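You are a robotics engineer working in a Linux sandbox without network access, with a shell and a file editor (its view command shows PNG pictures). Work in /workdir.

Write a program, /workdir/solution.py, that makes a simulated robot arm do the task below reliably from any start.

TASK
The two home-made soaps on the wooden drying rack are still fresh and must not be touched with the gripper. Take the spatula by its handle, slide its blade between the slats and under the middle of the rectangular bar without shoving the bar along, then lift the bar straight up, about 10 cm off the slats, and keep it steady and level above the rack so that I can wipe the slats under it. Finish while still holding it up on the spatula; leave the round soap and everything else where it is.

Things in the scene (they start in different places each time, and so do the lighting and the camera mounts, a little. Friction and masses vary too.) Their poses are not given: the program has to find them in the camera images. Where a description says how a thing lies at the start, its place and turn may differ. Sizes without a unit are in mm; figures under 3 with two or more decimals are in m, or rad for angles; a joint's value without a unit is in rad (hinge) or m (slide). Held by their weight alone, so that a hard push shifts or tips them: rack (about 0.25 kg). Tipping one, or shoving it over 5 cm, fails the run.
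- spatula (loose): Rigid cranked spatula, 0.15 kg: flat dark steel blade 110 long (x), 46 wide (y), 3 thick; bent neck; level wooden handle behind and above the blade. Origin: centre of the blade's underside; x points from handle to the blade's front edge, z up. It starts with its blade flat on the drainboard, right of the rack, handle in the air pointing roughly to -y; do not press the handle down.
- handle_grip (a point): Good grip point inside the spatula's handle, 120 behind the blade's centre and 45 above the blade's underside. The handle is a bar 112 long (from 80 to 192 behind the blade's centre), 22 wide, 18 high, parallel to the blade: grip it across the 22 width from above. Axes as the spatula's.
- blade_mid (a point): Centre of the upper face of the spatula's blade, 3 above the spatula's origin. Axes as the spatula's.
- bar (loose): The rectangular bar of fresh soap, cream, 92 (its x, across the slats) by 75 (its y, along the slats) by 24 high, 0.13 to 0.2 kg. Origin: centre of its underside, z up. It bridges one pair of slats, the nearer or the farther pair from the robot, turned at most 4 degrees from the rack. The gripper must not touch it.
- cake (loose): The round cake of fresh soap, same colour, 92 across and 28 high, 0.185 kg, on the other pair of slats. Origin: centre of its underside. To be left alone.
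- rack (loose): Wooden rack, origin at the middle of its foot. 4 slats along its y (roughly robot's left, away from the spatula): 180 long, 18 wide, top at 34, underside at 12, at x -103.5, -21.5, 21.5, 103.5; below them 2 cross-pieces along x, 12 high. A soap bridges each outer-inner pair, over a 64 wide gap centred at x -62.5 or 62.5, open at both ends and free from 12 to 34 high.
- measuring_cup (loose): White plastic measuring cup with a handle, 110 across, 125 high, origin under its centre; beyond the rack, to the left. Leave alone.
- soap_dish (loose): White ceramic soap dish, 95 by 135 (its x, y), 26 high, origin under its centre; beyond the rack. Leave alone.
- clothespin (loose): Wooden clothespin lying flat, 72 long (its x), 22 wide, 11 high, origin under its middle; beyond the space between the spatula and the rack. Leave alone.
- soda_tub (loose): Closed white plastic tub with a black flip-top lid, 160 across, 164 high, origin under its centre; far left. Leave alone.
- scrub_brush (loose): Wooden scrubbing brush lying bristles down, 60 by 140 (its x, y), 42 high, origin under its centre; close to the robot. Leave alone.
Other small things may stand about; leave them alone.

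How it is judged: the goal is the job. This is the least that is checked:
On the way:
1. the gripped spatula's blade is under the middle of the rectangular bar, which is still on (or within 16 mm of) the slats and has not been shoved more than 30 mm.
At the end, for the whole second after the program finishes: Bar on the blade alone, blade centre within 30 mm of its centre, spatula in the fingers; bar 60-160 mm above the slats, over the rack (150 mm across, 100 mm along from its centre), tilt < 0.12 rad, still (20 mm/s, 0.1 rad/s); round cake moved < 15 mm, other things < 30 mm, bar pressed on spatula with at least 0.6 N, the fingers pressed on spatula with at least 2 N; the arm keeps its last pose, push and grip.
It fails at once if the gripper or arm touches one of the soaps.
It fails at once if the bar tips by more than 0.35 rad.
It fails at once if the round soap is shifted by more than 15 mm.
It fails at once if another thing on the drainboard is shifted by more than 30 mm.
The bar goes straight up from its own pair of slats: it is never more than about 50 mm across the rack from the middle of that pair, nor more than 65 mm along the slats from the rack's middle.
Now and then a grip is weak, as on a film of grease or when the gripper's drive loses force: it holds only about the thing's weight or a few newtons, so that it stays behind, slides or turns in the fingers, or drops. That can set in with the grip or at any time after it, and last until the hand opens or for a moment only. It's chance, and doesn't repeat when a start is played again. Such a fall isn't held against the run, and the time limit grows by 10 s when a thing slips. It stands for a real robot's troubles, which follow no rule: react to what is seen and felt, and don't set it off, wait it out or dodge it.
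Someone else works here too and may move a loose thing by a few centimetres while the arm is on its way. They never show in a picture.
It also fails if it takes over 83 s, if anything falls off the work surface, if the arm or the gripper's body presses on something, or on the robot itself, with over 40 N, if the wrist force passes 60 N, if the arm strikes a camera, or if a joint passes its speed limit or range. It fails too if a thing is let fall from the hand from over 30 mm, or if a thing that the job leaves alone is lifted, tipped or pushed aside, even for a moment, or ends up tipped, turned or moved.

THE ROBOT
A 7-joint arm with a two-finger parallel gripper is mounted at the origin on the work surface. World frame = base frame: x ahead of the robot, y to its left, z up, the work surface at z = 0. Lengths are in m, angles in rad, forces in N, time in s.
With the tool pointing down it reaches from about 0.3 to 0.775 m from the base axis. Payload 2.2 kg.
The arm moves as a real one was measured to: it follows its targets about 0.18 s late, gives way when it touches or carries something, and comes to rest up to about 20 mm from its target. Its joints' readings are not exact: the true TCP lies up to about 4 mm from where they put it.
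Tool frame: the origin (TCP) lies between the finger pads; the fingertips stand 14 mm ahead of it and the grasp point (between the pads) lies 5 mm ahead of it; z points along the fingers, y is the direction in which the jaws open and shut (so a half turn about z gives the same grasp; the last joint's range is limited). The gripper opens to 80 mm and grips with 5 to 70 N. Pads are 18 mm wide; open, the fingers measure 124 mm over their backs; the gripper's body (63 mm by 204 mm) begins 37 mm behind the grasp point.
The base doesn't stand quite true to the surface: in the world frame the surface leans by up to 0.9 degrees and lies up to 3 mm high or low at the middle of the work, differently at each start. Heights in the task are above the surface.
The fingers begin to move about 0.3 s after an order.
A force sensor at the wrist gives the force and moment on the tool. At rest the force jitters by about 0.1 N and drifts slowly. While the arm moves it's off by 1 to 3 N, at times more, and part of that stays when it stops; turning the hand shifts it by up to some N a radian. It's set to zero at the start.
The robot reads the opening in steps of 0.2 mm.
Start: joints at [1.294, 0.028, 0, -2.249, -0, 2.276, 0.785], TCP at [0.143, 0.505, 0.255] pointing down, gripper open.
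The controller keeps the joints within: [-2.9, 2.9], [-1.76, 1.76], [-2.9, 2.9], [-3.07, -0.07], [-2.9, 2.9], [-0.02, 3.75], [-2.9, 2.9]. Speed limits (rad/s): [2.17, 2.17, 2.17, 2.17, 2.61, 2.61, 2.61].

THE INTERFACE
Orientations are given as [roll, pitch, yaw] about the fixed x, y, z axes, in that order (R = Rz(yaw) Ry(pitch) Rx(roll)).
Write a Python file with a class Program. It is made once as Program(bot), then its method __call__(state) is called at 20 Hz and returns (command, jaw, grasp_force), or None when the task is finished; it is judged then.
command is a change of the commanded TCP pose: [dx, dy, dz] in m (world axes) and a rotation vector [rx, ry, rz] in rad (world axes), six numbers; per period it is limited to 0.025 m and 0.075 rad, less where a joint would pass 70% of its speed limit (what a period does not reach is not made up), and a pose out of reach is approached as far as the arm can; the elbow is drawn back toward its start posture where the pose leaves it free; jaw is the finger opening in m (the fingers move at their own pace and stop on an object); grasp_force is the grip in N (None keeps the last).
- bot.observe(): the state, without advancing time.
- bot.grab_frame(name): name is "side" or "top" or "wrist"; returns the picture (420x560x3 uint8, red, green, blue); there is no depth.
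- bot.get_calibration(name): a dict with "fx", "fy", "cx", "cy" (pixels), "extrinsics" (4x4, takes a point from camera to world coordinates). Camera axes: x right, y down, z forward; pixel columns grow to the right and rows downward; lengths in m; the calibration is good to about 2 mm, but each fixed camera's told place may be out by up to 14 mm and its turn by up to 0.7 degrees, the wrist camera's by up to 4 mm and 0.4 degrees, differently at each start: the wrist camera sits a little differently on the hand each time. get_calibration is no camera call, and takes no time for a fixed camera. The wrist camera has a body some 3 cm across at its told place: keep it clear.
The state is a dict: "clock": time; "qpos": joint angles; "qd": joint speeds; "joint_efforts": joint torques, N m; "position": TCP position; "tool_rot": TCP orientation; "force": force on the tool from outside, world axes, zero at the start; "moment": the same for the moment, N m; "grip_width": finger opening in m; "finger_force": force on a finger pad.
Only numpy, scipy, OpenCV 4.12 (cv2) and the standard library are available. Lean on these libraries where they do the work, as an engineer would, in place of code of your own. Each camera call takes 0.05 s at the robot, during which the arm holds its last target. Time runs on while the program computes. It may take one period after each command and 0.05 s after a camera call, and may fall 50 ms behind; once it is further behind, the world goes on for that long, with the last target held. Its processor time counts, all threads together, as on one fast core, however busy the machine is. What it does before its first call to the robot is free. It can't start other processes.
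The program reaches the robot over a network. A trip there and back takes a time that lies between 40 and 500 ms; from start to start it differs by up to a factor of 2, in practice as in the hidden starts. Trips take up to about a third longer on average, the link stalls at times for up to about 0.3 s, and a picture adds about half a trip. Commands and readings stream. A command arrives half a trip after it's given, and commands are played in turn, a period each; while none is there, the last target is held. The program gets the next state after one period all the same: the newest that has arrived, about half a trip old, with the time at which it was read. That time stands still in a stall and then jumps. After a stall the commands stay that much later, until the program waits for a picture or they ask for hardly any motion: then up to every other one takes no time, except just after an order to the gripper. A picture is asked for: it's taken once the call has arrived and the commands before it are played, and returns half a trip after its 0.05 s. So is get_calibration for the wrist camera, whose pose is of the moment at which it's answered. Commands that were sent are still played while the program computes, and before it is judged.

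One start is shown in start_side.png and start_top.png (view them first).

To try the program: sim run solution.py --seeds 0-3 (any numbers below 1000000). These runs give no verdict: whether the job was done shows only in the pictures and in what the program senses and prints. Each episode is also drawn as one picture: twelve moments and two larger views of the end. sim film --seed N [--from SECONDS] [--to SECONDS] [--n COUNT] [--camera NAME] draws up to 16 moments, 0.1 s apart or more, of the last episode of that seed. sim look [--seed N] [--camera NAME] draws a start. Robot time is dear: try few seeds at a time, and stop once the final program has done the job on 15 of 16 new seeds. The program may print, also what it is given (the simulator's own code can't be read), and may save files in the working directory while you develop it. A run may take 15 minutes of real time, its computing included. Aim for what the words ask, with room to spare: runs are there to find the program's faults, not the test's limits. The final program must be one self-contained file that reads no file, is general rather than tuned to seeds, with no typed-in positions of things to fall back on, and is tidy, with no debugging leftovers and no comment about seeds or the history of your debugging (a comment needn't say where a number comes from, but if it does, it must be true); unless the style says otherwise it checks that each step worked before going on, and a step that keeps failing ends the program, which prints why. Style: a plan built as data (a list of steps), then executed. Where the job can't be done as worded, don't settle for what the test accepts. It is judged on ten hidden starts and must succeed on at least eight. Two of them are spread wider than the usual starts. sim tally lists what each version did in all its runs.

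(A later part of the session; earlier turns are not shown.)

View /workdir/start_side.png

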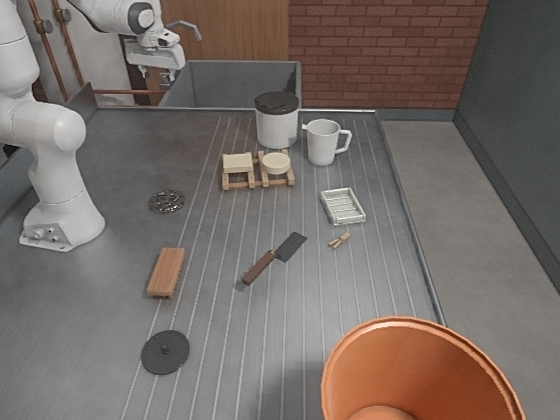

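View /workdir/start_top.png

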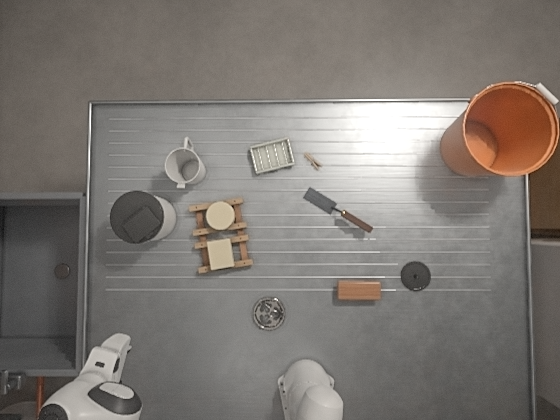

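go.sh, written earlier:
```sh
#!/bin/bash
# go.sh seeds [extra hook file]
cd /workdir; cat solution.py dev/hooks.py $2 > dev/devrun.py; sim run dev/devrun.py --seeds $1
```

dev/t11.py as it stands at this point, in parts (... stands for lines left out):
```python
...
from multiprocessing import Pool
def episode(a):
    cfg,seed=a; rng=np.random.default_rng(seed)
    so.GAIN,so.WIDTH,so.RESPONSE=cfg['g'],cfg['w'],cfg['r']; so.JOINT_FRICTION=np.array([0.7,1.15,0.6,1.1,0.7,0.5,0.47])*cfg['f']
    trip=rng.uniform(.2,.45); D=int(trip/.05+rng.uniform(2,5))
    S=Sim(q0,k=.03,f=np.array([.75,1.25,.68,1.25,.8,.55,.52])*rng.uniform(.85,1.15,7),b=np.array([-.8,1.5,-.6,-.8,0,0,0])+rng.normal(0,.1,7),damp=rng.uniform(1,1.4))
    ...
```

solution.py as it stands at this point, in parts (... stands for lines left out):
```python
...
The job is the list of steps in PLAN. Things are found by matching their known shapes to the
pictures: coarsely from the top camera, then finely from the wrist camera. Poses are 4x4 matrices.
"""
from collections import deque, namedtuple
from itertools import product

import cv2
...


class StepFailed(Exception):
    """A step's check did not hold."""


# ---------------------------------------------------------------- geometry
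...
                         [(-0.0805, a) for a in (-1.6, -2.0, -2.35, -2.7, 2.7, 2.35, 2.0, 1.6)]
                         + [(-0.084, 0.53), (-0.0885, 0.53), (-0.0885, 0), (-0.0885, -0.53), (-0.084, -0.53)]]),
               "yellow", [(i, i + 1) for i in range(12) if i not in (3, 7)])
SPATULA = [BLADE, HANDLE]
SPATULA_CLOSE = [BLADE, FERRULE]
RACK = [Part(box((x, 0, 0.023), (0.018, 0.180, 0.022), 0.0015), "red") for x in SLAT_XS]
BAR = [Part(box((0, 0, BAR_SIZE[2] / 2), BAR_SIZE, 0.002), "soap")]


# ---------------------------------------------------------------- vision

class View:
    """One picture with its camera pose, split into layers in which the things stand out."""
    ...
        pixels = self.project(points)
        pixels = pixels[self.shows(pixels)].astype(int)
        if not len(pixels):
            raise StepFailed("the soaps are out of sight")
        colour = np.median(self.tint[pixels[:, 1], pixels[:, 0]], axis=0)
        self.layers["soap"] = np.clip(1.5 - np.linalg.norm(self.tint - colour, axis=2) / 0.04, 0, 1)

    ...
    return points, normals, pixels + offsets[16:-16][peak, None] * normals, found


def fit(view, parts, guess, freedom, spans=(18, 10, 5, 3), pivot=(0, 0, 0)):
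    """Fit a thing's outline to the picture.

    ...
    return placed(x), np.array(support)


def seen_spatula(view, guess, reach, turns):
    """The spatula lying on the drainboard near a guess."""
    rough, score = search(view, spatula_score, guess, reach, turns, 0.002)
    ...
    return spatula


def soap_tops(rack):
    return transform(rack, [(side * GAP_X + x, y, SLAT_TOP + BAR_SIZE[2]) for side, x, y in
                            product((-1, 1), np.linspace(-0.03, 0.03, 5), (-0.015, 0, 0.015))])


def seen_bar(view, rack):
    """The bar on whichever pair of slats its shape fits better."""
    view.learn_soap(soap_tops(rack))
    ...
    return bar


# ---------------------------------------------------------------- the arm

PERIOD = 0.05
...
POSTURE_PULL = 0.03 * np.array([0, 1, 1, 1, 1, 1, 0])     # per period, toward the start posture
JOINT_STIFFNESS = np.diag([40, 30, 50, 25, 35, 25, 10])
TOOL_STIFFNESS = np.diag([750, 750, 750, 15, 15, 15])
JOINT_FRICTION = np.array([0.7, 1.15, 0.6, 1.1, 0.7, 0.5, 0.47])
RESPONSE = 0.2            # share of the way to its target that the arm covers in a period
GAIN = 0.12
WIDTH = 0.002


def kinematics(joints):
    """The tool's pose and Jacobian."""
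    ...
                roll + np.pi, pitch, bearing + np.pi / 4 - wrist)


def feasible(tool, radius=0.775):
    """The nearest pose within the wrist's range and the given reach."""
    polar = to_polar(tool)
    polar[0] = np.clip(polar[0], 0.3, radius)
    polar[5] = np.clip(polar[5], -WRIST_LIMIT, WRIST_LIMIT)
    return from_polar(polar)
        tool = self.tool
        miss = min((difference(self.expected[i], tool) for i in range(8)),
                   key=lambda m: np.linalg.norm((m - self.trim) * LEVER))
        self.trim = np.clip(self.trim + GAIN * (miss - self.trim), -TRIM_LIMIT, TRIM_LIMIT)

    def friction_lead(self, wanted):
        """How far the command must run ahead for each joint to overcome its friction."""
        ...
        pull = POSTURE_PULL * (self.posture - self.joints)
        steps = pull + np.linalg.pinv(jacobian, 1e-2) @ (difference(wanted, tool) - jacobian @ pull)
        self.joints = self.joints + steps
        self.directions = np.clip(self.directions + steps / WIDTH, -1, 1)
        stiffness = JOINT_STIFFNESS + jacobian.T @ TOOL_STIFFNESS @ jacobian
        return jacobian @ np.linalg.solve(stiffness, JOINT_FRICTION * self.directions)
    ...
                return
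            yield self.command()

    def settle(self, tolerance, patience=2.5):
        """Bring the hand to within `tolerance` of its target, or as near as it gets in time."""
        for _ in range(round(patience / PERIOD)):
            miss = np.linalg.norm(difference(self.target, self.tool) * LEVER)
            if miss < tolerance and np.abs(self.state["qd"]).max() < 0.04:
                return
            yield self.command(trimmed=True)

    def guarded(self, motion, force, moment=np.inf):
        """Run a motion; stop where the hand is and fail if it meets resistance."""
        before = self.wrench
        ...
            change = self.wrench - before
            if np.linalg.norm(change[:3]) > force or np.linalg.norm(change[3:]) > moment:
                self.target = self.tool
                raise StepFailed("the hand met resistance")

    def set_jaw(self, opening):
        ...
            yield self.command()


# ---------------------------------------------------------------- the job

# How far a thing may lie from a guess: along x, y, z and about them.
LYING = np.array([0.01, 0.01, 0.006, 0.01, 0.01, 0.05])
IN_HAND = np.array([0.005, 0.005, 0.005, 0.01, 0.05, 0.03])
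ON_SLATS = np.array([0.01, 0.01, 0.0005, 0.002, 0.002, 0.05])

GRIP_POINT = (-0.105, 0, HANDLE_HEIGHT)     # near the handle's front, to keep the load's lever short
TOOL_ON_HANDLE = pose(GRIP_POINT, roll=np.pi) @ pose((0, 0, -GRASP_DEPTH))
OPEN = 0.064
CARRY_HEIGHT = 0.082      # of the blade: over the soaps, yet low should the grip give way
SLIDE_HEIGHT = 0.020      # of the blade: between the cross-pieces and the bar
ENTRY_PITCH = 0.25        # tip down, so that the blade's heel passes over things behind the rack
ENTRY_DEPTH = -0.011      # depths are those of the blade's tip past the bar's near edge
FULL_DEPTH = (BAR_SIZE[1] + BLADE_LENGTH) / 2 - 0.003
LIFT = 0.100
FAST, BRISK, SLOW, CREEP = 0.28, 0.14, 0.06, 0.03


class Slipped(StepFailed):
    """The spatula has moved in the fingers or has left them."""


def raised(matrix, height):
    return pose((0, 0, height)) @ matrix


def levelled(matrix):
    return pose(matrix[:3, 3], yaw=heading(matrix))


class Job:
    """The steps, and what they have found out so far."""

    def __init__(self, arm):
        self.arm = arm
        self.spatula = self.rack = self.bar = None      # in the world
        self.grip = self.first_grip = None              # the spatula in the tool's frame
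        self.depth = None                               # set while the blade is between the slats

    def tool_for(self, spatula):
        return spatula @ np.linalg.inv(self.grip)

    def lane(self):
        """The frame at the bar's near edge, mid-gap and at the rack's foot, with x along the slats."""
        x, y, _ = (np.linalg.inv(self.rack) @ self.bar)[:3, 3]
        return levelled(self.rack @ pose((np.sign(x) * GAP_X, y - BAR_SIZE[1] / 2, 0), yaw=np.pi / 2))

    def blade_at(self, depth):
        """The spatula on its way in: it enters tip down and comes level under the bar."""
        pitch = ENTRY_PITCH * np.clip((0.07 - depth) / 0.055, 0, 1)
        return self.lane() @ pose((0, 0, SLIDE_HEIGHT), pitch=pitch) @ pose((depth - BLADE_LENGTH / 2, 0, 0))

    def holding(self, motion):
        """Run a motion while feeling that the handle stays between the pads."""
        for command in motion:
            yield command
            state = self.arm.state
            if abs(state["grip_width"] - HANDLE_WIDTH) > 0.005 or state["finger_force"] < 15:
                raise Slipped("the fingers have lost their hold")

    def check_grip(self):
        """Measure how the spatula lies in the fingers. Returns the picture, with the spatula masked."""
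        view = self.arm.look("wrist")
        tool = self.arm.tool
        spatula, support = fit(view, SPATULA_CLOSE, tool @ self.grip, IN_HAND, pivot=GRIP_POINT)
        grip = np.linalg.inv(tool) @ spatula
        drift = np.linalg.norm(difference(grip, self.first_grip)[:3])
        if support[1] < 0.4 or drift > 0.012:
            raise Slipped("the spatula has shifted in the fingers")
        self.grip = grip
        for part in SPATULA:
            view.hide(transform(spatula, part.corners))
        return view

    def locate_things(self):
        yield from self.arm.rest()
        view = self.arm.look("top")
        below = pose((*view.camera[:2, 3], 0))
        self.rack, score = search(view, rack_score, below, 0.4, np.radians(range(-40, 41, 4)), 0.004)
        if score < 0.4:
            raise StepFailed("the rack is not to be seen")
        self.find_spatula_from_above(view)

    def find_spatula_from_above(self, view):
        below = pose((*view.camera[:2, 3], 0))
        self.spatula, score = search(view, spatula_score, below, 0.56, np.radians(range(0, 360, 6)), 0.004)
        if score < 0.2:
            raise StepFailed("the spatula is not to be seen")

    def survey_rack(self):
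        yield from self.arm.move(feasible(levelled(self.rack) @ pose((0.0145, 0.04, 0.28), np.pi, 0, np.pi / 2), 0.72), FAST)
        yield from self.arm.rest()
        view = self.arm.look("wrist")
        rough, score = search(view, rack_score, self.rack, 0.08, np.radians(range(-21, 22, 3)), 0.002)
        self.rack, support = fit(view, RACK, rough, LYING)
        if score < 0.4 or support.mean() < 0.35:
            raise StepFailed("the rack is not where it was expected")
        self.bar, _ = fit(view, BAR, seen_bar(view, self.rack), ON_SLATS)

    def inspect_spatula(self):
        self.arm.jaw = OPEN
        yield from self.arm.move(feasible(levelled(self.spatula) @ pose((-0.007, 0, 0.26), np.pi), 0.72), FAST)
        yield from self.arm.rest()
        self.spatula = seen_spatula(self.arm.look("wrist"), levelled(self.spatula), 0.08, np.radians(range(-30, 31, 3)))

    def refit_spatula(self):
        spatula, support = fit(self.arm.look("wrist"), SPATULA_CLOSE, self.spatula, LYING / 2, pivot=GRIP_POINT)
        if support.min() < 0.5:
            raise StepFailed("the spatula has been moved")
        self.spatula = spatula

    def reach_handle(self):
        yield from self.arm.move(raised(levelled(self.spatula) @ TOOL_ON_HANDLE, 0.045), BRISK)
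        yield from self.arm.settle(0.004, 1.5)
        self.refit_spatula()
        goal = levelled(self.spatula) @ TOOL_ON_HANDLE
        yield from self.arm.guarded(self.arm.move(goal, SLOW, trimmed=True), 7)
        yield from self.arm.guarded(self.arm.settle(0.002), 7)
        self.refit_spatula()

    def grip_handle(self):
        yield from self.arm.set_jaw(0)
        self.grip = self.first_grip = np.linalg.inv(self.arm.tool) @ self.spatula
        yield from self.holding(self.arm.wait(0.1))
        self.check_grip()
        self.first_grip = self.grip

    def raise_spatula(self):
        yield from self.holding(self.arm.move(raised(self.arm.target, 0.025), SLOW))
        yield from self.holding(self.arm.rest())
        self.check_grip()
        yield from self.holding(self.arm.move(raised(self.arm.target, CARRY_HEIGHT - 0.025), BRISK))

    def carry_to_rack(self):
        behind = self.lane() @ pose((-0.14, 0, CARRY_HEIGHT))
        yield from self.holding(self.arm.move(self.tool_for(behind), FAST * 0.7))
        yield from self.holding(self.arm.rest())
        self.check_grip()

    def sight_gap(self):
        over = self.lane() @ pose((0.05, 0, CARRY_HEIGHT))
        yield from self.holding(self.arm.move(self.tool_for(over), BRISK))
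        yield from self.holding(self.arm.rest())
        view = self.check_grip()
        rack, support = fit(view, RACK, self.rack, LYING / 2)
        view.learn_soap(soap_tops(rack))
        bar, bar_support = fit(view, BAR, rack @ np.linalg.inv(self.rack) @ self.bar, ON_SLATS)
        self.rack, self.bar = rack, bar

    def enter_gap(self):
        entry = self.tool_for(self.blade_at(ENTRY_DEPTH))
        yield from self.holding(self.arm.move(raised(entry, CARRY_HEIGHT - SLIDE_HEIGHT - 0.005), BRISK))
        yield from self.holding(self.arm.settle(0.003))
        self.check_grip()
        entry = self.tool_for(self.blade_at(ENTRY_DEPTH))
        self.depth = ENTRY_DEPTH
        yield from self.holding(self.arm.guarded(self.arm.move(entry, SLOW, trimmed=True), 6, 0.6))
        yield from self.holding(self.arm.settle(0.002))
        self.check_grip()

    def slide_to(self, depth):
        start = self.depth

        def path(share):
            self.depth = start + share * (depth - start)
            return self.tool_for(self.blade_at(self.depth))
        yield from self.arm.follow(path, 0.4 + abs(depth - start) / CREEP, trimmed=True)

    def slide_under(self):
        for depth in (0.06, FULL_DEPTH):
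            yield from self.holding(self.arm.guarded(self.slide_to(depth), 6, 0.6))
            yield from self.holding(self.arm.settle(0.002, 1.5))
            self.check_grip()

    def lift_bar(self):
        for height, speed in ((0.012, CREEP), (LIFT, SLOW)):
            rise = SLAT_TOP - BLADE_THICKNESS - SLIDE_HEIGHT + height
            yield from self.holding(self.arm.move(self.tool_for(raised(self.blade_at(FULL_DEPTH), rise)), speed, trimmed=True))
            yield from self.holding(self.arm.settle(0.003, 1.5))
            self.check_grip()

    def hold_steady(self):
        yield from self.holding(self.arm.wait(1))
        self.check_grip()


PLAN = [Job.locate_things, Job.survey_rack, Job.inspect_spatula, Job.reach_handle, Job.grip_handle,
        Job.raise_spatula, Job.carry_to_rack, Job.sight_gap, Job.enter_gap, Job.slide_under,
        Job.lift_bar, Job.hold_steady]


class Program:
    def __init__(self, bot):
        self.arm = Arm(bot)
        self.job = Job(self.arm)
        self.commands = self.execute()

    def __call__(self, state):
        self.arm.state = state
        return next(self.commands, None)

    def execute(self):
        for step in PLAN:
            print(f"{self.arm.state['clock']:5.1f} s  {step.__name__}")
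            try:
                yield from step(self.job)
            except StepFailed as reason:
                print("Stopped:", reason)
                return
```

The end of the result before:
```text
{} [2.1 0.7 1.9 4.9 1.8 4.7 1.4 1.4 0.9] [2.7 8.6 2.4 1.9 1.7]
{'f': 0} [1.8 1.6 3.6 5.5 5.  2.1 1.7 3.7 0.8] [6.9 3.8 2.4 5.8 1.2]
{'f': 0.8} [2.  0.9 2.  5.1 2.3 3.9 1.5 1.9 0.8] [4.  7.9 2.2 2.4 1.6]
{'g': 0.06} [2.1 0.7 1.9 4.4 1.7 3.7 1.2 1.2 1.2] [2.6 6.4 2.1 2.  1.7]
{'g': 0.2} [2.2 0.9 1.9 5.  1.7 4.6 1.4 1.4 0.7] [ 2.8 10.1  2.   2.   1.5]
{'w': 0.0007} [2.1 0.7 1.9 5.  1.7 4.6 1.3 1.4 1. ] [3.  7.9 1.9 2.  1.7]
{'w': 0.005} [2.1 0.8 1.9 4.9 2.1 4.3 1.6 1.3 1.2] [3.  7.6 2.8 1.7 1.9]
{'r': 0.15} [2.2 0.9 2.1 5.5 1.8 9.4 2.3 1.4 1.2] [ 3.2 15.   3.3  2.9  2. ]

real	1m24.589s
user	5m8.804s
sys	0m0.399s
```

```bash
cd /workdir; python3 - <<'E'
s=open('solution.py').read()
s=s.replace('''        self.trim = np.clip(self.trim + GAIN * (miss - self.trim), -TRIM_LIMIT, TRIM_LIMIT)
''','''        speed = np.linalg.norm(difference(self.expected[7], self.expected[0]) * LEVER) / (7 * PERIOD)
        gain = GAIN / (1 + (speed / VG) ** 2)       # at speed, the miss is mostly lag
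        self.trim = np.clip(self.trim + gain * (miss - self.trim), -TRIM_LIMIT, TRIM_LIMIT)
''').replace("GAIN = 0.12","VG = 0.02\nGAIN = 0.12")
open('solution.py','w').write(s)
E
sed -i "s/so.GAIN,so.WIDTH/so.VG=cfg['v']; so.GAIN,so.WIDTH/; s/base=dict(/base=dict(v=.02,/" dev/t11.py
time OMP_NUM_THREADS=1 python3 dev/t11.py "[{},dict(v=.01),dict(r=.25),dict(r=.25,v=.01),dict(r=.25,v=.01,g=.2),dict(r=.25,g=.07),dict(r=.25,v=.01,f=1.1)]"
```

```text
{} [2.1 0.6 1.9 4.1 1.4 2.1 0.9 1.3 0.9] [2.6 3.3 2.  2.1 1.6]
{'v': 0.01} [2.2 0.6 1.9 4.1 1.4 1.8 0.8 1.2 0.5] [2.2 2.9 1.6 2.2 1. ]
{'r': 0.25} [2.1 0.6 1.9 4.1 1.5 1.7 0.6 1.4 0.8] [2.6 2.9 1.6 2.3 1.4]
{'r': 0.25, 'v': 0.01} [2.1 0.6 1.9 4.1 1.4 1.6 0.6 1.3 0.5] [2.4 2.7 1.4 2.3 0.8]
{'r': 0.25, 'v': 0.01, 'g': 0.2} [2.1 0.6 1.9 4.1 1.6 1.7 0.5 1.4 0.6] [2.7 2.9 1.6 2.3 1. ]
{'r': 0.25, 'g': 0.07} [2.1 0.6 1.9 4.1 1.4 1.6 0.6 1.3 0.5] [2.2 2.7 1.3 2.4 0.9]
{'r': 0.25, 'v': 0.01, 'f': 1.1} [2.2 0.6 2.  4.  1.4 1.6 0.6 1.  0.2] [2.8 2.9 1.4 1.8 0.8]

real	0m41.724s
user	2m28.826s
sys	0m0.327s
```

```bash
cd /workdir; python3 - <<'E'
s=open('solution.py').read()
s=s.replace('''RESPONSE = 0.2            # share of the way to its target that the arm covers in a period
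VG = 0.02
GAIN = 0.12
WIDTH = 0.002
''','''RESPONSE = 0.22           # share of the way to its target that the arm covers in a period
''').replace("gain = GAIN / (1 + (speed / VG) ** 2)       #","gain = 0.12 / (1 + (speed / 0.01) ** 2)     #").replace("steps / WIDTH","steps / 0.002")
s=s.replace("[0.7, 1.15, 0.6, 1.1, 0.7, 0.5, 0.47]","[0.72, 1.2, 0.63, 1.15, 0.73, 0.52, 0.49]")
s=s.replace('''    """A step's check did not hold."""
''','''    """A step's check did not hold. The kind of failure selects the remedy in RECOVERY."""


class RackLost(StepFailed):
    """The rack or the bar is not where the empty hand looked for it."""


class SpatulaLost(StepFailed):
    """The spatula is not where the empty hand looked for it."""


class SpatulaMoved(StepFailed):
    """The spatula is no longer right under the open fingers."""


class WristAtLimit(StepFailed):
    """The spatula points where the wrist cannot turn."""


class Slipped(StepFailed):
    """The spatula has moved in the fingers or has left them."""


class Misaligned(StepFailed):
    """The held blade and the gap are not lined up as they should be."""
''')
s=s.replace('''SPATULA = [BLADE, HANDLE]''','''NECK_FOOT = Part(np.array([(-0.048 + 0.004 * np.cos(a), 0.004 * np.sin(a), 0.004) for a in (0.9, 0.3, -0.3, -0.9)]),
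                 "dark", [(0, 1), (1, 2), (2, 3)])
SPATULA = [BLADE, HANDLE]''')
s=s.replace('''RACK = [Part''','''MARKS = [NECK_FOOT, FERRULE._replace(edges=[(9, 10), (10, 11)])]      # seen against the spatula itself
RACK = [Part''')
s=s.replace('''            raise StepFailed("the soaps are out of sight")
        colour''','''            pixels = np.zeros((1, 2), int)
        colour''')
s=s.replace("spans=(18, 10, 5, 3)","spans=(20, 10, 5, 3)")
s=s.replace('''    def guarded(self, motion, force, moment=np.inf):''','''    def guarded(self, motion, failure, force, moment=np.inf):''').replace('''raise StepFailed("the hand met resistance")''','''raise failure("the hand met resistance")''')
a=s.index("def seen_spatula"); b=s.index("def soap_tops"); s=s[:a]+s[b:]
a=s.index("def seen_bar"); b=s.index("# ---------------------------------------------------------------- the arm")
s=s[:a]+'''def seen_rack_and_bar(view, guess, reach, cell):
    """The rack near a guess, and the bar on whichever pair of slats its shape fits better."""
    rough, score = search(view, rack_score, guess, reach, np.radians(range(-36, 37, 4)), cell)
    if score < 0.4:
        raise RackLost("the rack is not to be seen")
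    rack, _ = fit(view, RACK, rough, LYING if cell < 0.003 else FLAT, spans=(0.02 / cell, 0.01 / cell, 3))
    view.learn_soap(soap_tops(rack))
    rough, score = max((search(view, bar_score, rack @ pose((x, 0, SLAT_TOP)), 0.04, (-0.05, 0, 0.05), 0.002)
                        for x in (-GAP_X, GAP_X)), key=lambda result: result[1])
    if score < 0.55:
        raise RackLost("no rectangular bar is to be seen on the rack")
    return rack, fit(view, BAR, rough, FLAT, spans=(0.02 / cell, 3))[0]


def mark_places(view, spatula):
    """Per mark, how many pixels outside its expected edge it is seen; infinite if it is not seen."""
    places = []
    for mark in MARKS:
        points, normals, edges, found = find_edges(view, mark, spatula, 12)
        offsets = np.sum((edges - view.project(transform(spatula, points))) * normals, axis=1)
        places.append(np.median(offsets[found]) if found.sum() > 2 else np.inf)
    return np.array(places)


'''+s[b:]
s=s.replace('''# ---------------------------------------------------------------- vision
''','''# How far a thing may lie from a guess: along its x, y, z and about them.
LYING = np.array([0.01, 0.01, 0.006, 0.02, 0.02, 0.05])
FLAT = np.array([0.01, 0.01, 0.0002, 0.001, 0.001, 0.05])
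STEADY = np.array([0.01, 0.01, 0.006, 0.005, 0.005, 0.02])


# ---------------------------------------------------------------- vision
''').replace('''"soap")]


# How far''','''"soap")]

# How far''')
a=s.index("# ---------------------------------------------------------------- the job")
s=s[:a]+'''# ---------------------------------------------------------------- the job

GRIP_POINT = (-0.105, 0, HANDLE_HEIGHT)     # near the handle's front, to keep the load's lever short
TOOL_ON_HANDLE = pose(GRIP_POINT, roll=np.pi) @ pose((0, 0, -GRASP_DEPTH))
OPEN, FIRM, GENTLE = 0.064, 70.0, 18.0
CARRY_HEIGHT = 0.082      # of the blade: over the soaps, yet low should the grip give way
SLIDE_HEIGHT = 0.020      # of the blade: between the cross-pieces and the bar
ENTRY_PITCH = 0.25        # tip down, so that the blade's heel passes over things behind the rack
ENTRY_DEPTH = -0.012      # depths are those of the blade's tip past the bar's near edge
FULL_DEPTH = (BAR_SIZE[1] + BLADE_LENGTH) / 2 - 0.002
LIFT = 0.100
FAST, BRISK, SLOW, CREEP = 0.35, 0.15, 0.06, 0.035


def raised(matrix, height):
    return pose((0, 0, height)) @ matrix


def levelled(matrix):
    return pose(matrix[:3, 3], yaw=heading(matrix))


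def under_camera(view):
    return pose((*view.camera[:2, 3], 0))


class Job:
    """The steps, and what they have found out so far."""

    def __init__(self, arm):
        self.arm = arm
        self.home = arm.tool
        self.spatula = self.rack = self.bar = None      # as last seen lying, in the world
        self.top_error = np.eye(4)                      # takes the top camera's rack to the wrist camera's
        self.survey = None                              # camera and rack positions in the survey
        self.grip = self.marks = None                   # the spatula in the tool's frame, and its marks
        self.at_rack = False                            # whether the held spatula has reached the rack
        self.depth = None                               # set while the blade is in line with the gap

    # ---- poses

    def tool_for(self, spatula):
        return spatula @ np.linalg.inv(self.grip)

    def lane(self):
        """The frame at the bar's near edge, mid-gap and at the rack's foot, with x along the slats."""
        x, y, _ = (np.linalg.inv(self.rack) @ self.bar)[:3, 3]
        return self.rack @ pose((np.sign(x) * GAP_X, y - BAR_SIZE[1] / 2, 0), yaw=np.pi / 2)

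    def behind_rack(self, height):
        return self.lane() @ pose((-0.155, 0, height))

    def blade_at(self, depth):
        """The spatula on its way in: it enters tip down and comes level under the bar."""
        pitch = ENTRY_PITCH * np.clip((0.07 - depth) / 0.055, 0, 1)
        return self.lane() @ pose((0, 0, SLIDE_HEIGHT), pitch=pitch) @ pose((depth - BLADE_LENGTH / 2, 0, 0))

    # ---- checks and motions that several steps share

    def has_handle(self):
        return abs(self.arm.state["grip_width"] - HANDLE_WIDTH) < 0.005

    def holding(self, *motions):
        """Run motions while feeling that the handle stays pressed between the pads."""
        for command in chain(*motions):
            yield command
            if not self.has_handle() or self.arm.state["finger_force"] < 0.3 * self.arm.grip_force:
                raise Slipped("the fingers have lost their hold")

    def check_grip(self, tolerance=3.5):
        """See that the spatula has not moved in the fingers. Returns the picture, the spatula masked."""
        view = self.arm.look("wrist")
        spatula = self.arm.tool @ self.grip
        if not np.abs(mark_places(view, spatula) - self.marks).max() < tolerance:
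            raise Slipped("the spatula has shifted in the fingers")
        for part in SPATULA:
            view.hide(transform(spatula, part.corners))
        view.hide(transform(spatula, np.vstack([NECK_FOOT.corners, FERRULE.corners])), 0)
        return view

    def refit_rack(self, view):
        rack, support = fit(view, RACK, self.rack, STEADY, spans=(32, 16, 8, 4, 3))
        if np.sort(support)[-2] < 0.45:
            raise Misaligned("the slats are not where they were")
        return rack

    def refit_bar(self, view, guess):
        view.learn_soap(transform(guess, [(x, y, BAR_SIZE[2]) for x in np.linspace(-0.04, 0.04, 17)
                                          for y in (-0.031, -0.025)]))
        bar, support = fit(view, BAR, guess, FLAT, spans=(32, 16, 8, 4))
        if support[0] < 0.6:
            raise Misaligned("the bar is not where it should be")
        return bar

    def true_camera(self, view):
        """Correct the wrist camera's tilt, by how the rack has seemed to shift since the survey."""
        (camera_before, rack_before), self.survey = self.survey, None
        camera = view.camera[:3, 3]
        travelled = camera - camera_before
        apparent = travelled - (self.rack[:3, 3] - rack_before)
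        turn = Rotation.align_vectors([travelled], [apparent])[0]
        if turn.magnitude() > 0.06 or abs(np.linalg.norm(apparent) - np.linalg.norm(travelled)) > 0.005:
            return      # the rack itself was moved
        correction = displaced(view.camera, np.r_[0, 0, 0, turn.as_rotvec()]) @ np.linalg.inv(view.camera)
        in_hand = np.linalg.inv(self.arm.tool) @ correction @ self.arm.tool
        self.rack, self.bar = correction @ self.rack, correction @ self.bar
        self.grip, self.arm.mount = in_hand @ self.grip, in_hand @ self.arm.mount

    def slide_to(self, depth, speed):
        start = self.depth

        def path(share):
            self.depth = start + share * (depth - start)
            return self.tool_for(self.blade_at(self.depth))
        yield from self.arm.follow(path, 0.4 + abs(depth - start) / speed, trimmed=True)

    def rise(self, height):
        yield from self.arm.move(raised(self.arm.target, max(height - self.arm.target[2, 3], 0)), BRISK)

    # ---- the steps of the plan

    def locate_rack(self):
        view = self.arm.look("top")
        rack, bar = seen_rack_and_bar(view, under_camera(view), 0.4, 0.004)
        self.rack, self.bar = self.top_error @ rack, self.top_error @ bar
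        yield self.arm.command()

    def locate_spatula(self):
        view = self.arm.look("top")
        self.spatula, score = search(view, spatula_score, under_camera(view), 0.56,
                                     np.radians(range(0, 360, 6)), 0.004)
        if score < 0.2:
            raise SpatulaLost("the spatula is not to be seen")
        yield self.arm.command()

    def survey_rack(self):
        above = levelled(self.rack) @ pose((0.015, 0.04, 0.28), np.pi, 0, np.pi / 2)
        yield from self.arm.move(feasible(above), FAST)
        yield from self.arm.rest()
        view = self.arm.look("wrist")
        rack, self.bar = seen_rack_and_bar(view, levelled(self.rack), 0.08, 0.002)
        self.top_error = rack @ np.linalg.inv(self.rack) @ self.top_error
        self.rack, self.survey = rack, (view.camera[:3, 3], rack[:3, 3])

    def inspect_spatula(self):
        self.arm.jaw = OPEN
        guess = pose((*self.spatula[:2, 3], 0), yaw=heading(self.spatula))
        yield from self.arm.move(feasible(guess @ pose((-0.02, 0, 0.26), np.pi)), FAST)
        yield from self.arm.rest()
        view = self.arm.look("wrist")
        rough, score = search(view, spatula_score, guess, 0.08, np.radians(range(-40, 41, 4)), 0.002)
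        spatula, support = fit(view, SPATULA, rough, LYING)
        if score < 0.2 or support.min() < 0.5:
            raise SpatulaLost("the spatula is not lying flat where it was expected")
        self.spatula = spatula

    def reach_handle(self):
        if abs(wrist_angle(self.spatula @ TOOL_ON_HANDLE)) > WRIST_LIMIT:
            raise WristAtLimit("the wrist cannot line up with the spatula")
        yield from self.arm.move(raised(levelled(self.spatula) @ TOOL_ON_HANDLE, 0.04), BRISK * 1.5)
        yield from self.arm.settle(0.004, 2)
        spatula, support = fit(self.arm.look("wrist"), SPATULA_CLOSE, self.spatula, STEADY,
                               spans=(40, 20, 10, 5, 3), pivot=GRIP_POINT)
        if support.min() < 0.5:
            raise SpatulaMoved("the spatula is not where it was")
        self.spatula = spatula
        descent = chain(self.arm.move(levelled(spatula) @ TOOL_ON_HANDLE, SLOW, trimmed=True), self.arm.settle(0.002))
        yield from self.arm.guarded(descent, SpatulaMoved, 7)

    def grip_handle(self):
        self.arm.grip_force = FIRM
        yield from self.arm.set_jaw(0)
        self.grip = np.linalg.inv(self.arm.tool) @ self.spatula
        yield from self.holding(self.arm.wait(PERIOD))
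        view = self.arm.look("wrist")
        spatula, support = fit(view, SPATULA_CLOSE, self.spatula, LYING, spans=(30, 15, 8, 4, 3), pivot=GRIP_POINT)
        self.marks = mark_places(view, spatula)
        if support.min() < 0.5 or not np.isfinite(self.marks).all():
            raise Slipped("the spatula does not lie squarely in the fingers")
        self.spatula, self.grip = spatula, np.linalg.inv(self.arm.tool) @ spatula

    def raise_spatula(self):
        yield from self.holding(self.arm.move(raised(self.arm.target, 0.035), BRISK), self.arm.wait(0.3))
        self.check_grip()

    def carry_to_rack(self):
        yield from self.holding(self.rise(self.tool_for(raised(self.spatula, CARRY_HEIGHT))[2, 3]),
                                self.arm.move(self.tool_for(self.behind_rack(CARRY_HEIGHT)), FAST * 0.6),
                                self.arm.wait(0.3))
        self.at_rack = True
        self.check_grip()

    def sight_gap(self):
        over_bar = self.tool_for(self.lane() @ pose((0.045, 0, CARRY_HEIGHT)))
        yield from self.holding(self.arm.move(over_bar, BRISK), self.arm.rest())
        view = self.check_grip()
        rack = self.refit_rack(view)
        self.rack, self.bar = rack, self.refit_bar(view, rack @ np.linalg.inv(self.rack) @ self.bar)
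        if self.survey:
            self.true_camera(view)

    def enter_gap(self):
        entry = self.tool_for(self.blade_at(ENTRY_DEPTH))
        yield from self.holding(self.arm.move(raised(entry, CARRY_HEIGHT - SLIDE_HEIGHT - 0.008), BRISK),
                                self.arm.settle(0.003))
        self.depth = ENTRY_DEPTH
        descent = chain(self.arm.move(entry, SLOW, trimmed=True), self.arm.settle(0.0025))
        yield from self.holding(self.arm.guarded(descent, Misaligned, 6, 0.6))
        self.check_grip()
        if self.arm.miss() > 0.005:
            raise Misaligned("the blade has not come down between the slats")

    def slide_under(self):
        slide = chain(self.slide_to(FULL_DEPTH, CREEP), self.arm.settle(0.0025))
        yield from self.holding(self.arm.guarded(slide, Misaligned, 6, 0.8))
        view = self.check_grip()
        rack = self.refit_rack(view)
        bar = self.refit_bar(view, rack @ np.linalg.inv(self.rack) @ self.bar)
        self.rack, self.bar = rack, bar
        if np.linalg.norm(difference(bar, self.arm.tool @ self.grip)[:2]) > 0.02:
            raise Misaligned("the blade is not under the middle of the bar")

    def lift_bar(self):
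        under = self.arm.target @ self.grip
        for height, speed in ((0.015, CREEP), (LIFT, SLOW)):
            blade = pose((*under[:2, 3], self.bar[2, 3] - BLADE_THICKNESS + height), yaw=heading(under))
            yield from self.holding(self.arm.move(self.tool_for(blade), speed, trimmed=True), self.arm.settle(0.004, 1.5))
            self.check_load(under)

    def check_load(self, under):
        """See that the bar rides on the blade where it was picked up."""
        view = self.check_grip(tolerance=7)
        x, y, _ = (np.linalg.inv(under) @ self.bar)[:3, 3]
        on_blade = pose((x, y, BLADE_THICKNESS), yaw=heading(self.bar) - heading(under))
        self.refit_bar(view, self.arm.tool @ self.grip @ on_blade)

    def hold_steady(self):
        yield from self.holding(self.arm.wait(1))
        self.check_grip(tolerance=7)

    # ---- the steps of the recoveries

    def stand_aside(self):
        yield from self.rise(0.25)
        aside = to_polar(self.home)
        aside[5] = wrist_angle(self.arm.target)
        yield from self.arm.move(from_polar(aside), FAST * 1.3)
        yield from self.arm.rest()

    def rise_clear(self):
        yield from self.rise(0.12)

    def turn_spatula(self):
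        """Grip the handle with the hand half turned, and swing it round the blade into the wrist's range."""
        lying, on_handle = levelled(self.spatula), TOOL_ON_HANDLE @ pose(yaw=np.pi)
        wrist = wrist_angle(lying @ TOOL_ON_HANDLE)
        turned = lying @ pose(yaw=np.sign(wrist) * (abs(wrist) - WRIST_LIMIT + 0.2) * 1.3)
        yield from self.arm.move(raised(lying @ on_handle, 0.05), FAST)
        yield from self.arm.settle(0.004, 2)
        descent = chain(self.arm.move(lying @ on_handle, SLOW, trimmed=True), self.arm.settle(0.003))
        yield from self.arm.guarded(descent, SpatulaMoved, 7)
        self.arm.grip_force = FIRM
        yield from self.arm.set_jaw(0)
        for place, height in ((lying, 0.015), (turned, 0.015), (turned, 0)):
            yield from self.arm.move(raised(place @ on_handle, height), BRISK)
        self.spatula = turned

    def yield_grip(self):
        """Ease the grip, so that a drooping blade pivots on what it meets instead of levering at it."""
        self.arm.grip_force = GENTLE
        yield self.arm.command()

    def back_out(self):
        """Leave the rack the way the blade came in, setting the bar back on its slats first."""
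        if self.depth is not None and self.has_handle():
            yield from self.arm.move(self.tool_for(self.blade_at(self.depth)), SLOW, trimmed=True)
            yield from self.arm.settle(0.004, 1)
            yield from self.slide_to(ENTRY_DEPTH, SLOW)
        self.depth = None
        if self.at_rack and self.has_handle():
            height = (np.linalg.inv(self.lane()) @ self.arm.target @ self.grip)[2, 3]
            yield from self.arm.move(self.tool_for(self.behind_rack(max(height, 0.05))), BRISK)

    def set_down(self):
        self.at_rack = False
        held = self.arm.target @ self.grip
        self.spatula = pose((*held[:2, 3], self.spatula[2, 3]), yaw=heading(held))
        if self.has_handle():
            yield from self.arm.move(self.tool_for(self.spatula), SLOW)

    def let_go(self):
        yield from self.arm.rest()
        yield from self.arm.set_jaw(OPEN)


PLAN = [Job.locate_rack, Job.locate_spatula, Job.survey_rack, Job.inspect_spatula, Job.reach_handle,
        Job.grip_handle, Job.raise_spatula, Job.carry_to_rack, Job.sight_gap, Job.enter_gap,
        Job.slide_under, Job.lift_bar, Job.hold_steady]

# Per kind of failure: the steps that remedy it, and the step at which the plan is then taken up again.
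RECOVERY = {
    RackLost: ([Job.back_out, Job.set_down, Job.let_go, Job.stand_aside], Job.locate_rack),
    SpatulaLost: ([Job.stand_aside, Job.locate_spatula], Job.inspect_spatula),
    SpatulaMoved: ([Job.rise_clear], Job.inspect_spatula),
    WristAtLimit: ([Job.turn_spatula, Job.let_go, Job.rise_clear], Job.inspect_spatula),
    Slipped: ([Job.yield_grip, Job.back_out, Job.set_down, Job.let_go, Job.rise_clear], Job.inspect_spatula),
    Misaligned: ([Job.back_out, Job.locate_rack], Job.carry_to_rack),
}
MAX_TRIES = 3


class Program:
    def __init__(self, bot):
        self.arm = Arm(bot)
        self.job = Job(self.arm)
        self.commands = self.execute()

    def __call__(self, state):
        self.arm.state = state
        return next(self.commands, None)

    def execute(self):
        steps, failures = deque(PLAN), Counter()
        while steps:
            step = steps.popleft()
            print(f"{self.arm.state['clock']:5.1f} s  {step.__name__}")
            try:
                yield from step(self.job)
            except StepFailed as failure:
                failures[step] += 1
                print(f"{self.arm.state['clock']:5.1f} s  {step.__name__} failed: {failure}")
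                if failures[step] >= MAX_TRIES:
                    print(f"Giving up after {MAX_TRIES} tries at {step.__name__}: {failure}")
                    return
                remedy, resume = RECOVERY[type(failure)]
                steps = deque(remedy + PLAN[PLAN.index(resume):])
        print("Done: the bar is held up on the spatula.")
'''
s=s.replace("from collections import deque, namedtuple\nfrom itertools import product","from collections import Counter, deque, namedtuple\nfrom itertools import chain, product")
s=s.replace("def feasible(tool, radius=0.775):","def feasible(tool):").replace("within the wrist's range and the given reach","well within the arm's reach and the wrist's range").replace("np.clip(polar[0], 0.3, radius)","np.clip(polar[0], 0.32, 0.72)")
s=s.replace('''    def settle(self, tolerance, patience=2.5):''','''    def miss(self):
        return np.linalg.norm(difference(self.target, self.tool) * LEVER)

    def settle(self, tolerance, patience=3.0):''').replace('''            miss = np.linalg.norm(difference(self.target, self.tool) * LEVER)
            if miss < tolerance and''','''            if self.miss() < tolerance and''')
open('solution.py','w').write(s)
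E
cat >> dev/hooks.py <<'E'
_mp=mark_places
def mark_places(v,sp):
    r=_mp(v,sp)
    if VERB: print('       marks',len(_REC['frames'])-1,r,'miss',round(_P.arm.miss()*1e3,1))
    return r
_tc=Job.true_camera
def _t(s,v):
    m=s.arm.mount; _tc(s,v); print('       camera turn',difference(s.arm.mount,m)[3:]*1e3,'rack tilt',angles(s.rack))
Job.true_camera=_t
E
time dev/go.sh 0-3
```

```text
seed 0: stopped at 83.00 s: out of time (83.0 s, 1.5 s of it while the program computed)
  peaks (forces smoothed over 0.04 s; joint_speed as a share of its limit): {'wrist_N': 3.73, 'joint_speed': 0.36}
  printed:
    lag 8 mount [ 0.072 -0.015 -0.078]
    data/run_40620.pkl
      0.1 s  locate_rack
           0 rack [620.6  74.    0. ] [-0.    -0.    -0.179] d [-1.4  0.2  0. ] sup [0.95 0.8  0.95 0.7 ]
           0 bar [684.5  71.7  34. ] [ 0.    -0.    -0.172] d [ 0.7 -1.  -0. ] sup [1.]
      0.8 s  locate_spatula
      1.6 s  survey_rack
           2 rack [616.6  59.6   5.3] [-0.014 -0.003 -0.21 ] d [ 0.5 -1.   5.3] sup [0.62 0.78 0.68 0.47]
           2 bar [680.5  60.1  39.3] [-0.014 -0.003 -0.177] d [ 0.2 -2.8 -0. ] sup [0.94]
      6.2 s  inspect_spatula
           3 spat [ 492.6 -231.5    0.1] [-0.001  0.012  1.34 ] d [1.5 2.2 0.1] sup [0.99 0.97]
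     10.3 s  reach_handle
           4 spat [ 497.4 -227.    -2.3] [0.003 0.012 1.35 ] d [ 4.7  4.6 -2.3] sup [0.92 1.  ]
     15.5 s  grip_handle
           5 spat [ 498.2 -225.6   -1.4] [0.009 0.002 1.348] d [0.9 1.4 0.8] sup [0.91 0.95] inhand [106.2   1.3  50.5] [ 0.008 -0.003  0.003]
           marks 5 [4.5 0. ] miss 1.5
     17.3 s  raise_spatula
           marks 6 [ 4.    -0.375] miss 3.1
     18.8 s  carry_to_rack
           marks 7 [ 3.75 -0.5 ] miss 2.7
     21.5 s  sight_gap
           marks 8 [ 3.5 -0.5] miss 2.2
           8 rack [620.3  64.9   2. ] [-0.015 -0.003 -0.204] d [ 3.7  5.3 -3.4] sup [0.   0.81 0.83 0.83]
           8 bar [684.8  66.1  35.8] [-0.015 -0.003 -0.192] d [ 0.6  0.4 -0.1] sup [0.82]
           camera turn [ -4.815  31.546 -14.869] rack tilt [ 0.017 -0.008 -0.189]
     24.4 s  enter_gap
           marks 9 [ 4.  -0.5] miss 1.5
     30.9 s  slide_under
           marks 10 [ 2.75 -0.5 ] miss 1.7
           10 rack [621.6  70.6   2.4] [ 0.018 -0.009 -0.187] d [-0.6 -0.   0. ] sup [0.   1.   0.72 0.67]
           10 bar [685.4  71.8  37.1] [ 0.018 -0.009 -0.166] d [-0.2 -0.1 -0. ] sup [0.75]
     36.6 s  lift_bar
           marks 11 [ 2.  -0.5] miss 2.3
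           11 bar [684.2  70.3  50.2] [ 0.     0.001 -0.171] d [-1.6 -3.2 -0. ] sup [0.75]
           marks 12 [inf -1.] miss 1.4
     42.6 s  lift_bar failed: the spatula has shifted in the fingers
     42.6 s  yield_grip
     42.6 s  back_out
     49.1 s  set_down
     50.3 s  let_go
     52.3 s  rise_clear
     53.2 s  inspect_spatula
           13 spat [ 647.7 -113.9   -1.5] [-0.001 -0.01   1.382] d [-1.8  1.7 -1.5] sup [0.98 0.97]
     54.9 s  reach_handle
           14 spat [ 648.2 -113.2    0.2] [-0.001 -0.011  1.39 ] d [0.5 0.6 1.7] sup [0.92 1.  ]
     58.9 s  grip_handle
           15 spat [ 648.  -113.1    0.5] [-0.001 -0.025  1.41 ] d [-0.2  0.1  0.3] sup [0.94 0.95] inhand [105.1   1.1  51.1] [-0.002  0.023 -0.018]
           marks 15 [ 3.5  -0.25] miss 1.6
     60.7 s  raise_spatula
           marks 16 [ 3.25  -0.625] miss 3.2
     62.1 s  carry_to_rack
           marks 17 [ 3.25  -0.875] miss 3.7
     64.0 s  sight_gap
           marks 18 [ 3.25  -0.625] miss 4.7
           18 rack [622.1  71.1   2.2] [ 0.018 -0.009 -0.185] d [ 0.5  0.5 -0.3] sup [0.   0.84 0.73 0.95]
           18 bar [685.2  63.2  36.7] [ 0.018 -0.009 -0.181] d [-0.7 -9.2 -0.2] sup [0.43]
     67.0 s  sight_gap failed: the bar is not where it should be
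     67.0 s  back_out
     68.8 s  locate_rack
           19 rack [620.9  69.9   0. ] [-0.    -0.    -0.185] d [-0.2  0.   0. ] sup [0.95 0.85 0.85 0.9 ]
     69.3 s  locate_rack failed: no rectangular bar is to be seen on the rack
     69.3 s  back_out
     69.8 s  set_down
     71.4 s  let_go
     73.2 s  stand_aside
     78.9 s  locate_rack
           20 rack [620.7  70.3   0. ] [ 0.    -0.    -0.175] d [ 2.  -0.3  0. ] sup [0.95 0.85 0.85 0.9 ]
     79.7 s  locate_rack failed: no rectangular bar is to be seen on the rack
     79.7 s  back_out
     79.7 s  set_down
     79.7 s  let_go
     81.1 s  stand_aside
     82.8 s  locate_rack
seed 1: ran (42.09 s, 1.16 s of it while the program computed)
  peaks (forces smoothed over 0.04 s; joint_speed as a share of its limit): {'wrist_N': 3.6, 'joint_speed': 0.43}
  printed:
    lag 7 mount [ 0.072 -0.015 -0.078]
    data/run_31714.pkl
      0.1 s  locate_rack
           0 rack [595.4 148.4  -0. ] [-0.    -0.     0.159] d [-0.8 -0.1 -0. ] sup [0.91 0.85 0.85 0.7 ]
           0 bar [658.9 143.6  34. ] [-0.    -0.     0.154] d [-0.7  1.1 -0. ] sup [1.]
      0.7 s  locate_spatula
      1.6 s  survey_rack
           2 rack [603.9 117.    1.5] [-0.021  0.011  0.128] d [-0.1 -2.   1.5] sup [0.54 0.74 0.67 0.48]
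           2 bar [668.1 112.4  35.1] [-0.021  0.01   0.116] d [ 2.9 -5.2  0.1] sup [0.86]
      4.6 s  inspect_spatula
           3 spat [ 426.  -139.5    1.2] [0.018 0.001 2.5  ] d [-2.4  0.3  1.2] sup [0.98 0.97]
      9.0 s  reach_handle
           4 spat [ 428.2 -131.7    0.2] [0.02  0.002 2.506] d [ 2.2  7.8 -1.1] sup [0.82 1.  ]
     14.5 s  grip_handle
           5 spat [ 429.1 -131.8   -2.4] [0.014 0.054 2.464] d [ 0.9 -0.1 -2.5] sup [0.87 0.96] inhand [103.4   0.7  54.2] [ 0.014 -0.055  0.041]
           marks 5 [ 8.    -0.625] miss 1.7
     16.3 s  raise_spatula
           marks 6 [ 7.5  -1.25] miss 3.3
     17.7 s  carry_to_rack
           marks 7 [ 7.5  -1.25] miss 3.9
     20.6 s  sight_gap
           marks 8 [ 7.5  -1.25] miss 4.5
           8 rack [607.1 124.9  -2.5] [-0.021  0.01   0.131] d [ 3.2  7.9 -4. ] sup [0.   0.97 0.6  0.69]
           8 bar [671.1 120.   31.1] [-0.022  0.009  0.108] d [-0.2 -0.4 -0. ] sup [0.98]
           camera turn [ -6.868  30.529 -20.055] rack tilt [0.009 0.003 0.151]
     23.2 s  enter_gap
           marks 9 [ 7.5 -1. ] miss 1.0
     29.3 s  slide_under
           marks 10 [ 7.5  -1.25] miss 1.8
           10 rack [606.3 130.1  -1.5] [0.01  0.008 0.153] d [-0.5 -0.4 -0.3] sup [0.   0.98 0.55 0.67]
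           10 bar [671.2 127.1  31.8] [0.01  0.008 0.137] d [ 0.8  1.5 -0. ] sup [0.72]
     34.4 s  lift_bar
           marks 11 [ 5.75 -2.5 ] miss 3.7
           11 bar [669.6 127.9  43.1] [-0.001  0.003  0.114] d [-0.2  0.1 -0. ] sup [0.84]
           marks 12 [ 5.75 -2.5 ] miss 2.7
           12 bar [668.6 126.4 129.8] [-0.001  0.011  0.139] d [-1.3 -1.1  0. ] sup [0.85]
     39.1 s  hold_steady
           marks 13 [ 7.  -2.5] miss 2.7
    Done: the bar is held up on the spatula.
seed 2: ran (46.53 s, 1.19 s of it while the program computed)
  peaks (forces smoothed over 0.04 s; joint_speed as a share of its limit): {'wrist_N': 3.43, 'joint_speed': 0.36}; upsets: ['spatula was moved 19 mm at 8.9 s']
  printed:
    lag 9 mount [ 0.072 -0.015 -0.078]
    data/run_21453.pkl
      0.2 s  locate_rack
           0 rack [623.1 223.2   0. ] [-0.     0.    -0.127] d [-1.3  0.2  0. ] sup [0.8  0.8  0.7  0.65]
           0 bar [685.  218.1  34. ] [-0.     0.    -0.181] d [1.9 2.4 0. ] sup [1.]
      0.7 s  locate_spatula
      1.3 s  survey_rack
           2 rack [617.6 207.    2. ] [-0.008 -0.015 -0.188] d [ 1.6 -1.4  2. ] sup [0.53 0.68 0.59 0.5 ]
           2 bar [678.1 201.4  36.8] [-0.007 -0.015 -0.241] d [-0.4 -2.5 -0. ] sup [0.8]
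      5.4 s  inspect_spatula
           3 spat [ 474.4 -124.    -4.4] [-0.002  0.008  1.628] d [-0.3 -0.7 -4.4] sup [0.98 0.97]
      7.9 s  reach_handle
           4 spat [ 496.9 -132.2  -38.1] [-0.002  0.008  1.617] d [ 22.5  -8.2 -33.7] sup [0.5  0.21]
     11.4 s  reach_handle failed: the spatula is not where it was
     11.4 s  rise_clear
     12.2 s  inspect_spatula
           5 spat [ 490.4 -133.2   -6.1] [-0.007  0.007  1.631] d [ 3.5  0.1 -6.1] sup [0.99 0.97]
     13.8 s  reach_handle
           6 spat [ 494.1 -126.5   -6.1] [-0.005  0.006  1.638] d [ 3.7  6.7 -0. ] sup [0.86 1.  ]
     18.9 s  grip_handle
           7 spat [ 494.3 -125.3   -5.5] [-0.002 -0.007  1.64 ] d [0.2 1.2 0.6] sup [0.87 1.  ] inhand [105.2   0.4  50.2] [-0.003  0.007 -0.001]
           marks 7 [3.75 0.  ] miss 1.3
     20.4 s  raise_spatula
           marks 8 [ 3.25  -0.625] miss 4.2
     21.7 s  carry_to_rack
           marks 9 [ 3.    -0.625] miss 5.0
     24.3 s  sight_gap
           marks 10 [ 2.75 -0.5 ] miss 3.9
           10 rack [620.2 212.6  -1.5] [-0.009 -0.016 -0.183] d [ 2.6  5.6 -3.4] sup [0.   0.79 0.63 0.73]
           10 bar [681.4 207.8  33.3] [-0.008 -0.016 -0.244] d [ 0.7  0.5 -0.1] sup [0.98]
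           camera turn [ -1.115  30.442 -11.121] rack tilt [ 0.022 -0.017 -0.172]
     27.0 s  enter_gap
           marks 11 [ 3. -1.] miss 1.1
     33.2 s  slide_under
           marks 12 [ 1.5 -0.5] miss 1.6
           12 rack [619.8 218.   -1.2] [ 0.021 -0.02  -0.168] d [-1.4 -0.3 -0.5] sup [0.   0.81 0.54 0.67]
           12 bar [681.7 213.   34. ] [ 0.023 -0.019 -0.245] d [ 1.  -0.2  0. ] sup [0.72]
     38.4 s  lift_bar
           marks 13 [ 1.   -1.25] miss 2.5
           13 bar [681.5 213.1  46.9] [-0.    -0.004 -0.242] d [-1.4 -0.9  0.1] sup [0.81]
           marks 14 [ 0.75 -1.5 ] miss 3.1
           14 bar [680.8 208.8 131.2] [-0.003  0.003 -0.241] d [-1.7 -2.5 -0.1] sup [0.97]
     43.8 s  hold_steady
           marks 15 [ 1.25 -1.25] miss 3.1
    Done: the bar is held up on the spatula.
seed 3: ran (78.66 s, 1.82 s of it while the program computed)
  peaks (forces smoothed over 0.04 s; joint_speed as a share of its limit): {'wrist_N': 3.42, 'joint_speed': 0.38}; upsets: ['spatula was moved 25 mm at 7.4 s']
  printed:
    lag 7 mount [ 0.072 -0.015 -0.078]
    data/run_7469.pkl
      0.1 s  locate_rack
           0 rack [421.2 172.8   0. ] [0.   0.   0.02] d [2.1 0.  0. ] sup [0.7 1.  0.7 0.8]
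           0 bar [482.6 161.3  34. ] [0.    0.    0.019] d [-1.3 -0.8  0. ] sup [1.]
      0.8 s  locate_spatula
      1.8 s  survey_rack
           2 rack [424.4 173.1  -1.7] [-0.01  -0.028 -0.003] d [ 1.2  0.3 -1.7] sup [0.55 0.74 0.69 0.55]
           2 bar [486.4 162.4  34.1] [-0.009 -0.029 -0.041] d [-1.1 -2.8 -0. ] sup [0.81]
      5.8 s  inspect_spatula
           3 spat [ 636.8 -149.9   -2.6] [-0.008  0.012  1.255] d [ 4.1 -1.7 -2.6] sup [0.97 0.98]
     10.0 s  reach_handle
           4 spat [ 640.3 -144.8   -4.7] [-0.007  0.013  1.266] d [ 3.5  5.1 -2.1] sup [0.81 1.  ]
     16.6 s  grip_handle
           5 spat [ 640.3 -145.3   -7.1] [-0.007  0.078  1.265] d [-0.  -0.5 -2.4] sup [0.84 0.92] inhand [104.5   0.6  52.9] [-0.008 -0.079  0.001]
           marks 5 [ 8.    -0.375] miss 0.6
     18.4 s  raise_spatula
           marks 6 [ 7.5   -0.875] miss 4.5
     19.9 s  carry_to_rack
           marks 7 [ 7.   -0.75] miss 2.4
     22.6 s  sight_gap
           marks 8 [ 6.75  -0.375] miss 3.2
           8 rack [425.1 178.9  -5.1] [-0.011 -0.022  0.002] d [ 0.7  5.8 -3.4] sup [0.   0.88 0.6  0.62]
           8 bar [488.3 168.9  30.4] [-0.01  -0.022 -0.03 ] d [1.  0.3 0. ] sup [0.6]
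     25.2 s  sight_gap failed: the bar is not where it should be
     25.2 s  back_out
     27.1 s  locate_rack
           9 rack [422.3 168.8   0. ] [ 0.    -0.     0.018] d [3.2 0.1 0. ] sup [0.7  0.9  0.75 0.75]
           9 bar [482.7 161.4  34. ] [ 0.    -0.     0.016] d [-0.2 -0.4  0. ] sup [1.]
     27.7 s  carry_to_rack
           marks 10 [ 6.5  -0.25] miss 2.6
     29.4 s  sight_gap
           marks 11 [ 6.75  -0.375] miss 3.1
           11 rack [425.6 179.6  -3.1] [-0.012 -0.023  0.003] d [ 0.3 10.5 -1.4] sup [0.   0.89 0.65 0.41]
           11 bar [488.8 169.1  32.5] [-0.011 -0.024 -0.029] d [ 3.6 -2.7  0.1] sup [0.66]
           camera turn [-1.616 23.844 -9.596] rack tilt [ 0.012 -0.026  0.013]
     32.0 s  enter_gap
           marks 12 [ 8.25 -0.25] miss 1.2
     38.4 s  slide_under
           marks 13 [ 8.25 -0.25] miss 2.0
           13 rack [425.2 184.2  -3.9] [ 0.014 -0.022  0.015] d [-0.4 -0.  -2. ] sup [0.   0.77 0.68 0.76]
           13 bar [487.  178.5  31.4] [ 0.015 -0.021 -0.032] d [-1.5  5.   0.1] sup [0.79]
     42.6 s  lift_bar
           marks 14 [  inf -0.75] miss 2.2
     45.6 s  lift_bar failed: the spatula has shifted in the fingers
     45.6 s  yield_grip
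     45.6 s  back_out
     50.3 s  set_down
     51.6 s  let_go
     53.4 s  rise_clear
     54.4 s  inspect_spatula
           15 spat [486.9 -16.3  -5.2] [-0.004 -0.003  1.587] d [ 3.4 -2.1 -5.2] sup [0.97 0.98]
     56.3 s  reach_handle
           16 spat [488.7 -13.   -4.1] [-0.004 -0.002  1.589] d [1.7 3.4 1.1] sup [0.81 1.  ]
     61.9 s  grip_handle
           17 spat [488.8 -13.   -4.3] [-0.004 -0.021  1.598] d [ 0.2 -0.1 -0.2] sup [0.85 1.  ] inhand [105.3   0.5  51.1] [-0.005  0.021 -0.009]
           marks 17 [ 3.5  -0.25] miss 1.1
     63.8 s  raise_spatula
           marks 18 [ 3.25 -0.5 ] miss 3.8
     65.2 s  carry_to_rack
           marks 19 [ 3.  -0.5] miss 4.5
     67.1 s  sight_gap
           marks 20 [ 3.   -0.25] miss 3.8
           20 rack [425.  183.6  -4. ] [ 0.012 -0.02   0.011] d [-0.1 -0.5 -0.2] sup [0.   0.88 0.41 0.57]
           20 bar [479.6 169.2  30.9] [ 0.013 -0.02   0.002] d [-7.3 -8.6 -0.3] sup [0.54]
     70.1 s  sight_gap failed: the bar is not where it should be
     70.1 s  back_out
     71.8 s  locate_rack
           21 rack [422.2 168.8   0. ] [0.    0.    0.018] d [3.1 0.  0. ] sup [0.7  0.9  0.45 0.75]
           21 bar [482.3 157.2  34. ] [ 0.     0.    -0.029] d [0.  1.2 0. ] sup [1.]
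     72.7 s  carry_to_rack
           marks 22 [ 3.25 -0.5 ] miss 5.2
     74.3 s  sight_gap
           marks 23 [ 3.  -0.5] miss 4.3
           23 rack [425.4 169.   -5.5] [-0.011 -0.026  0.016] d [ 0.1 -0.  -3.9] sup [0.   0.59 0.29 0.3 ]
     77.1 s  sight_gap failed: the slats are not where they were
    Giving up after 3 tries at sight_gap: the slats are not where they were
seed 0 drawn, picture: /workdir/pics/film_9_0.png
seed 1 drawn, picture: /workdir/pics/film_9_1.png
seed 2 drawn, picture: /workdir/pics/film_9_2.png
seed 3 drawn, picture: /workdir/pics/film_9_3.png
4 run

real	3m6.647s
user	0m0.077s
sys	0m0.020s
```

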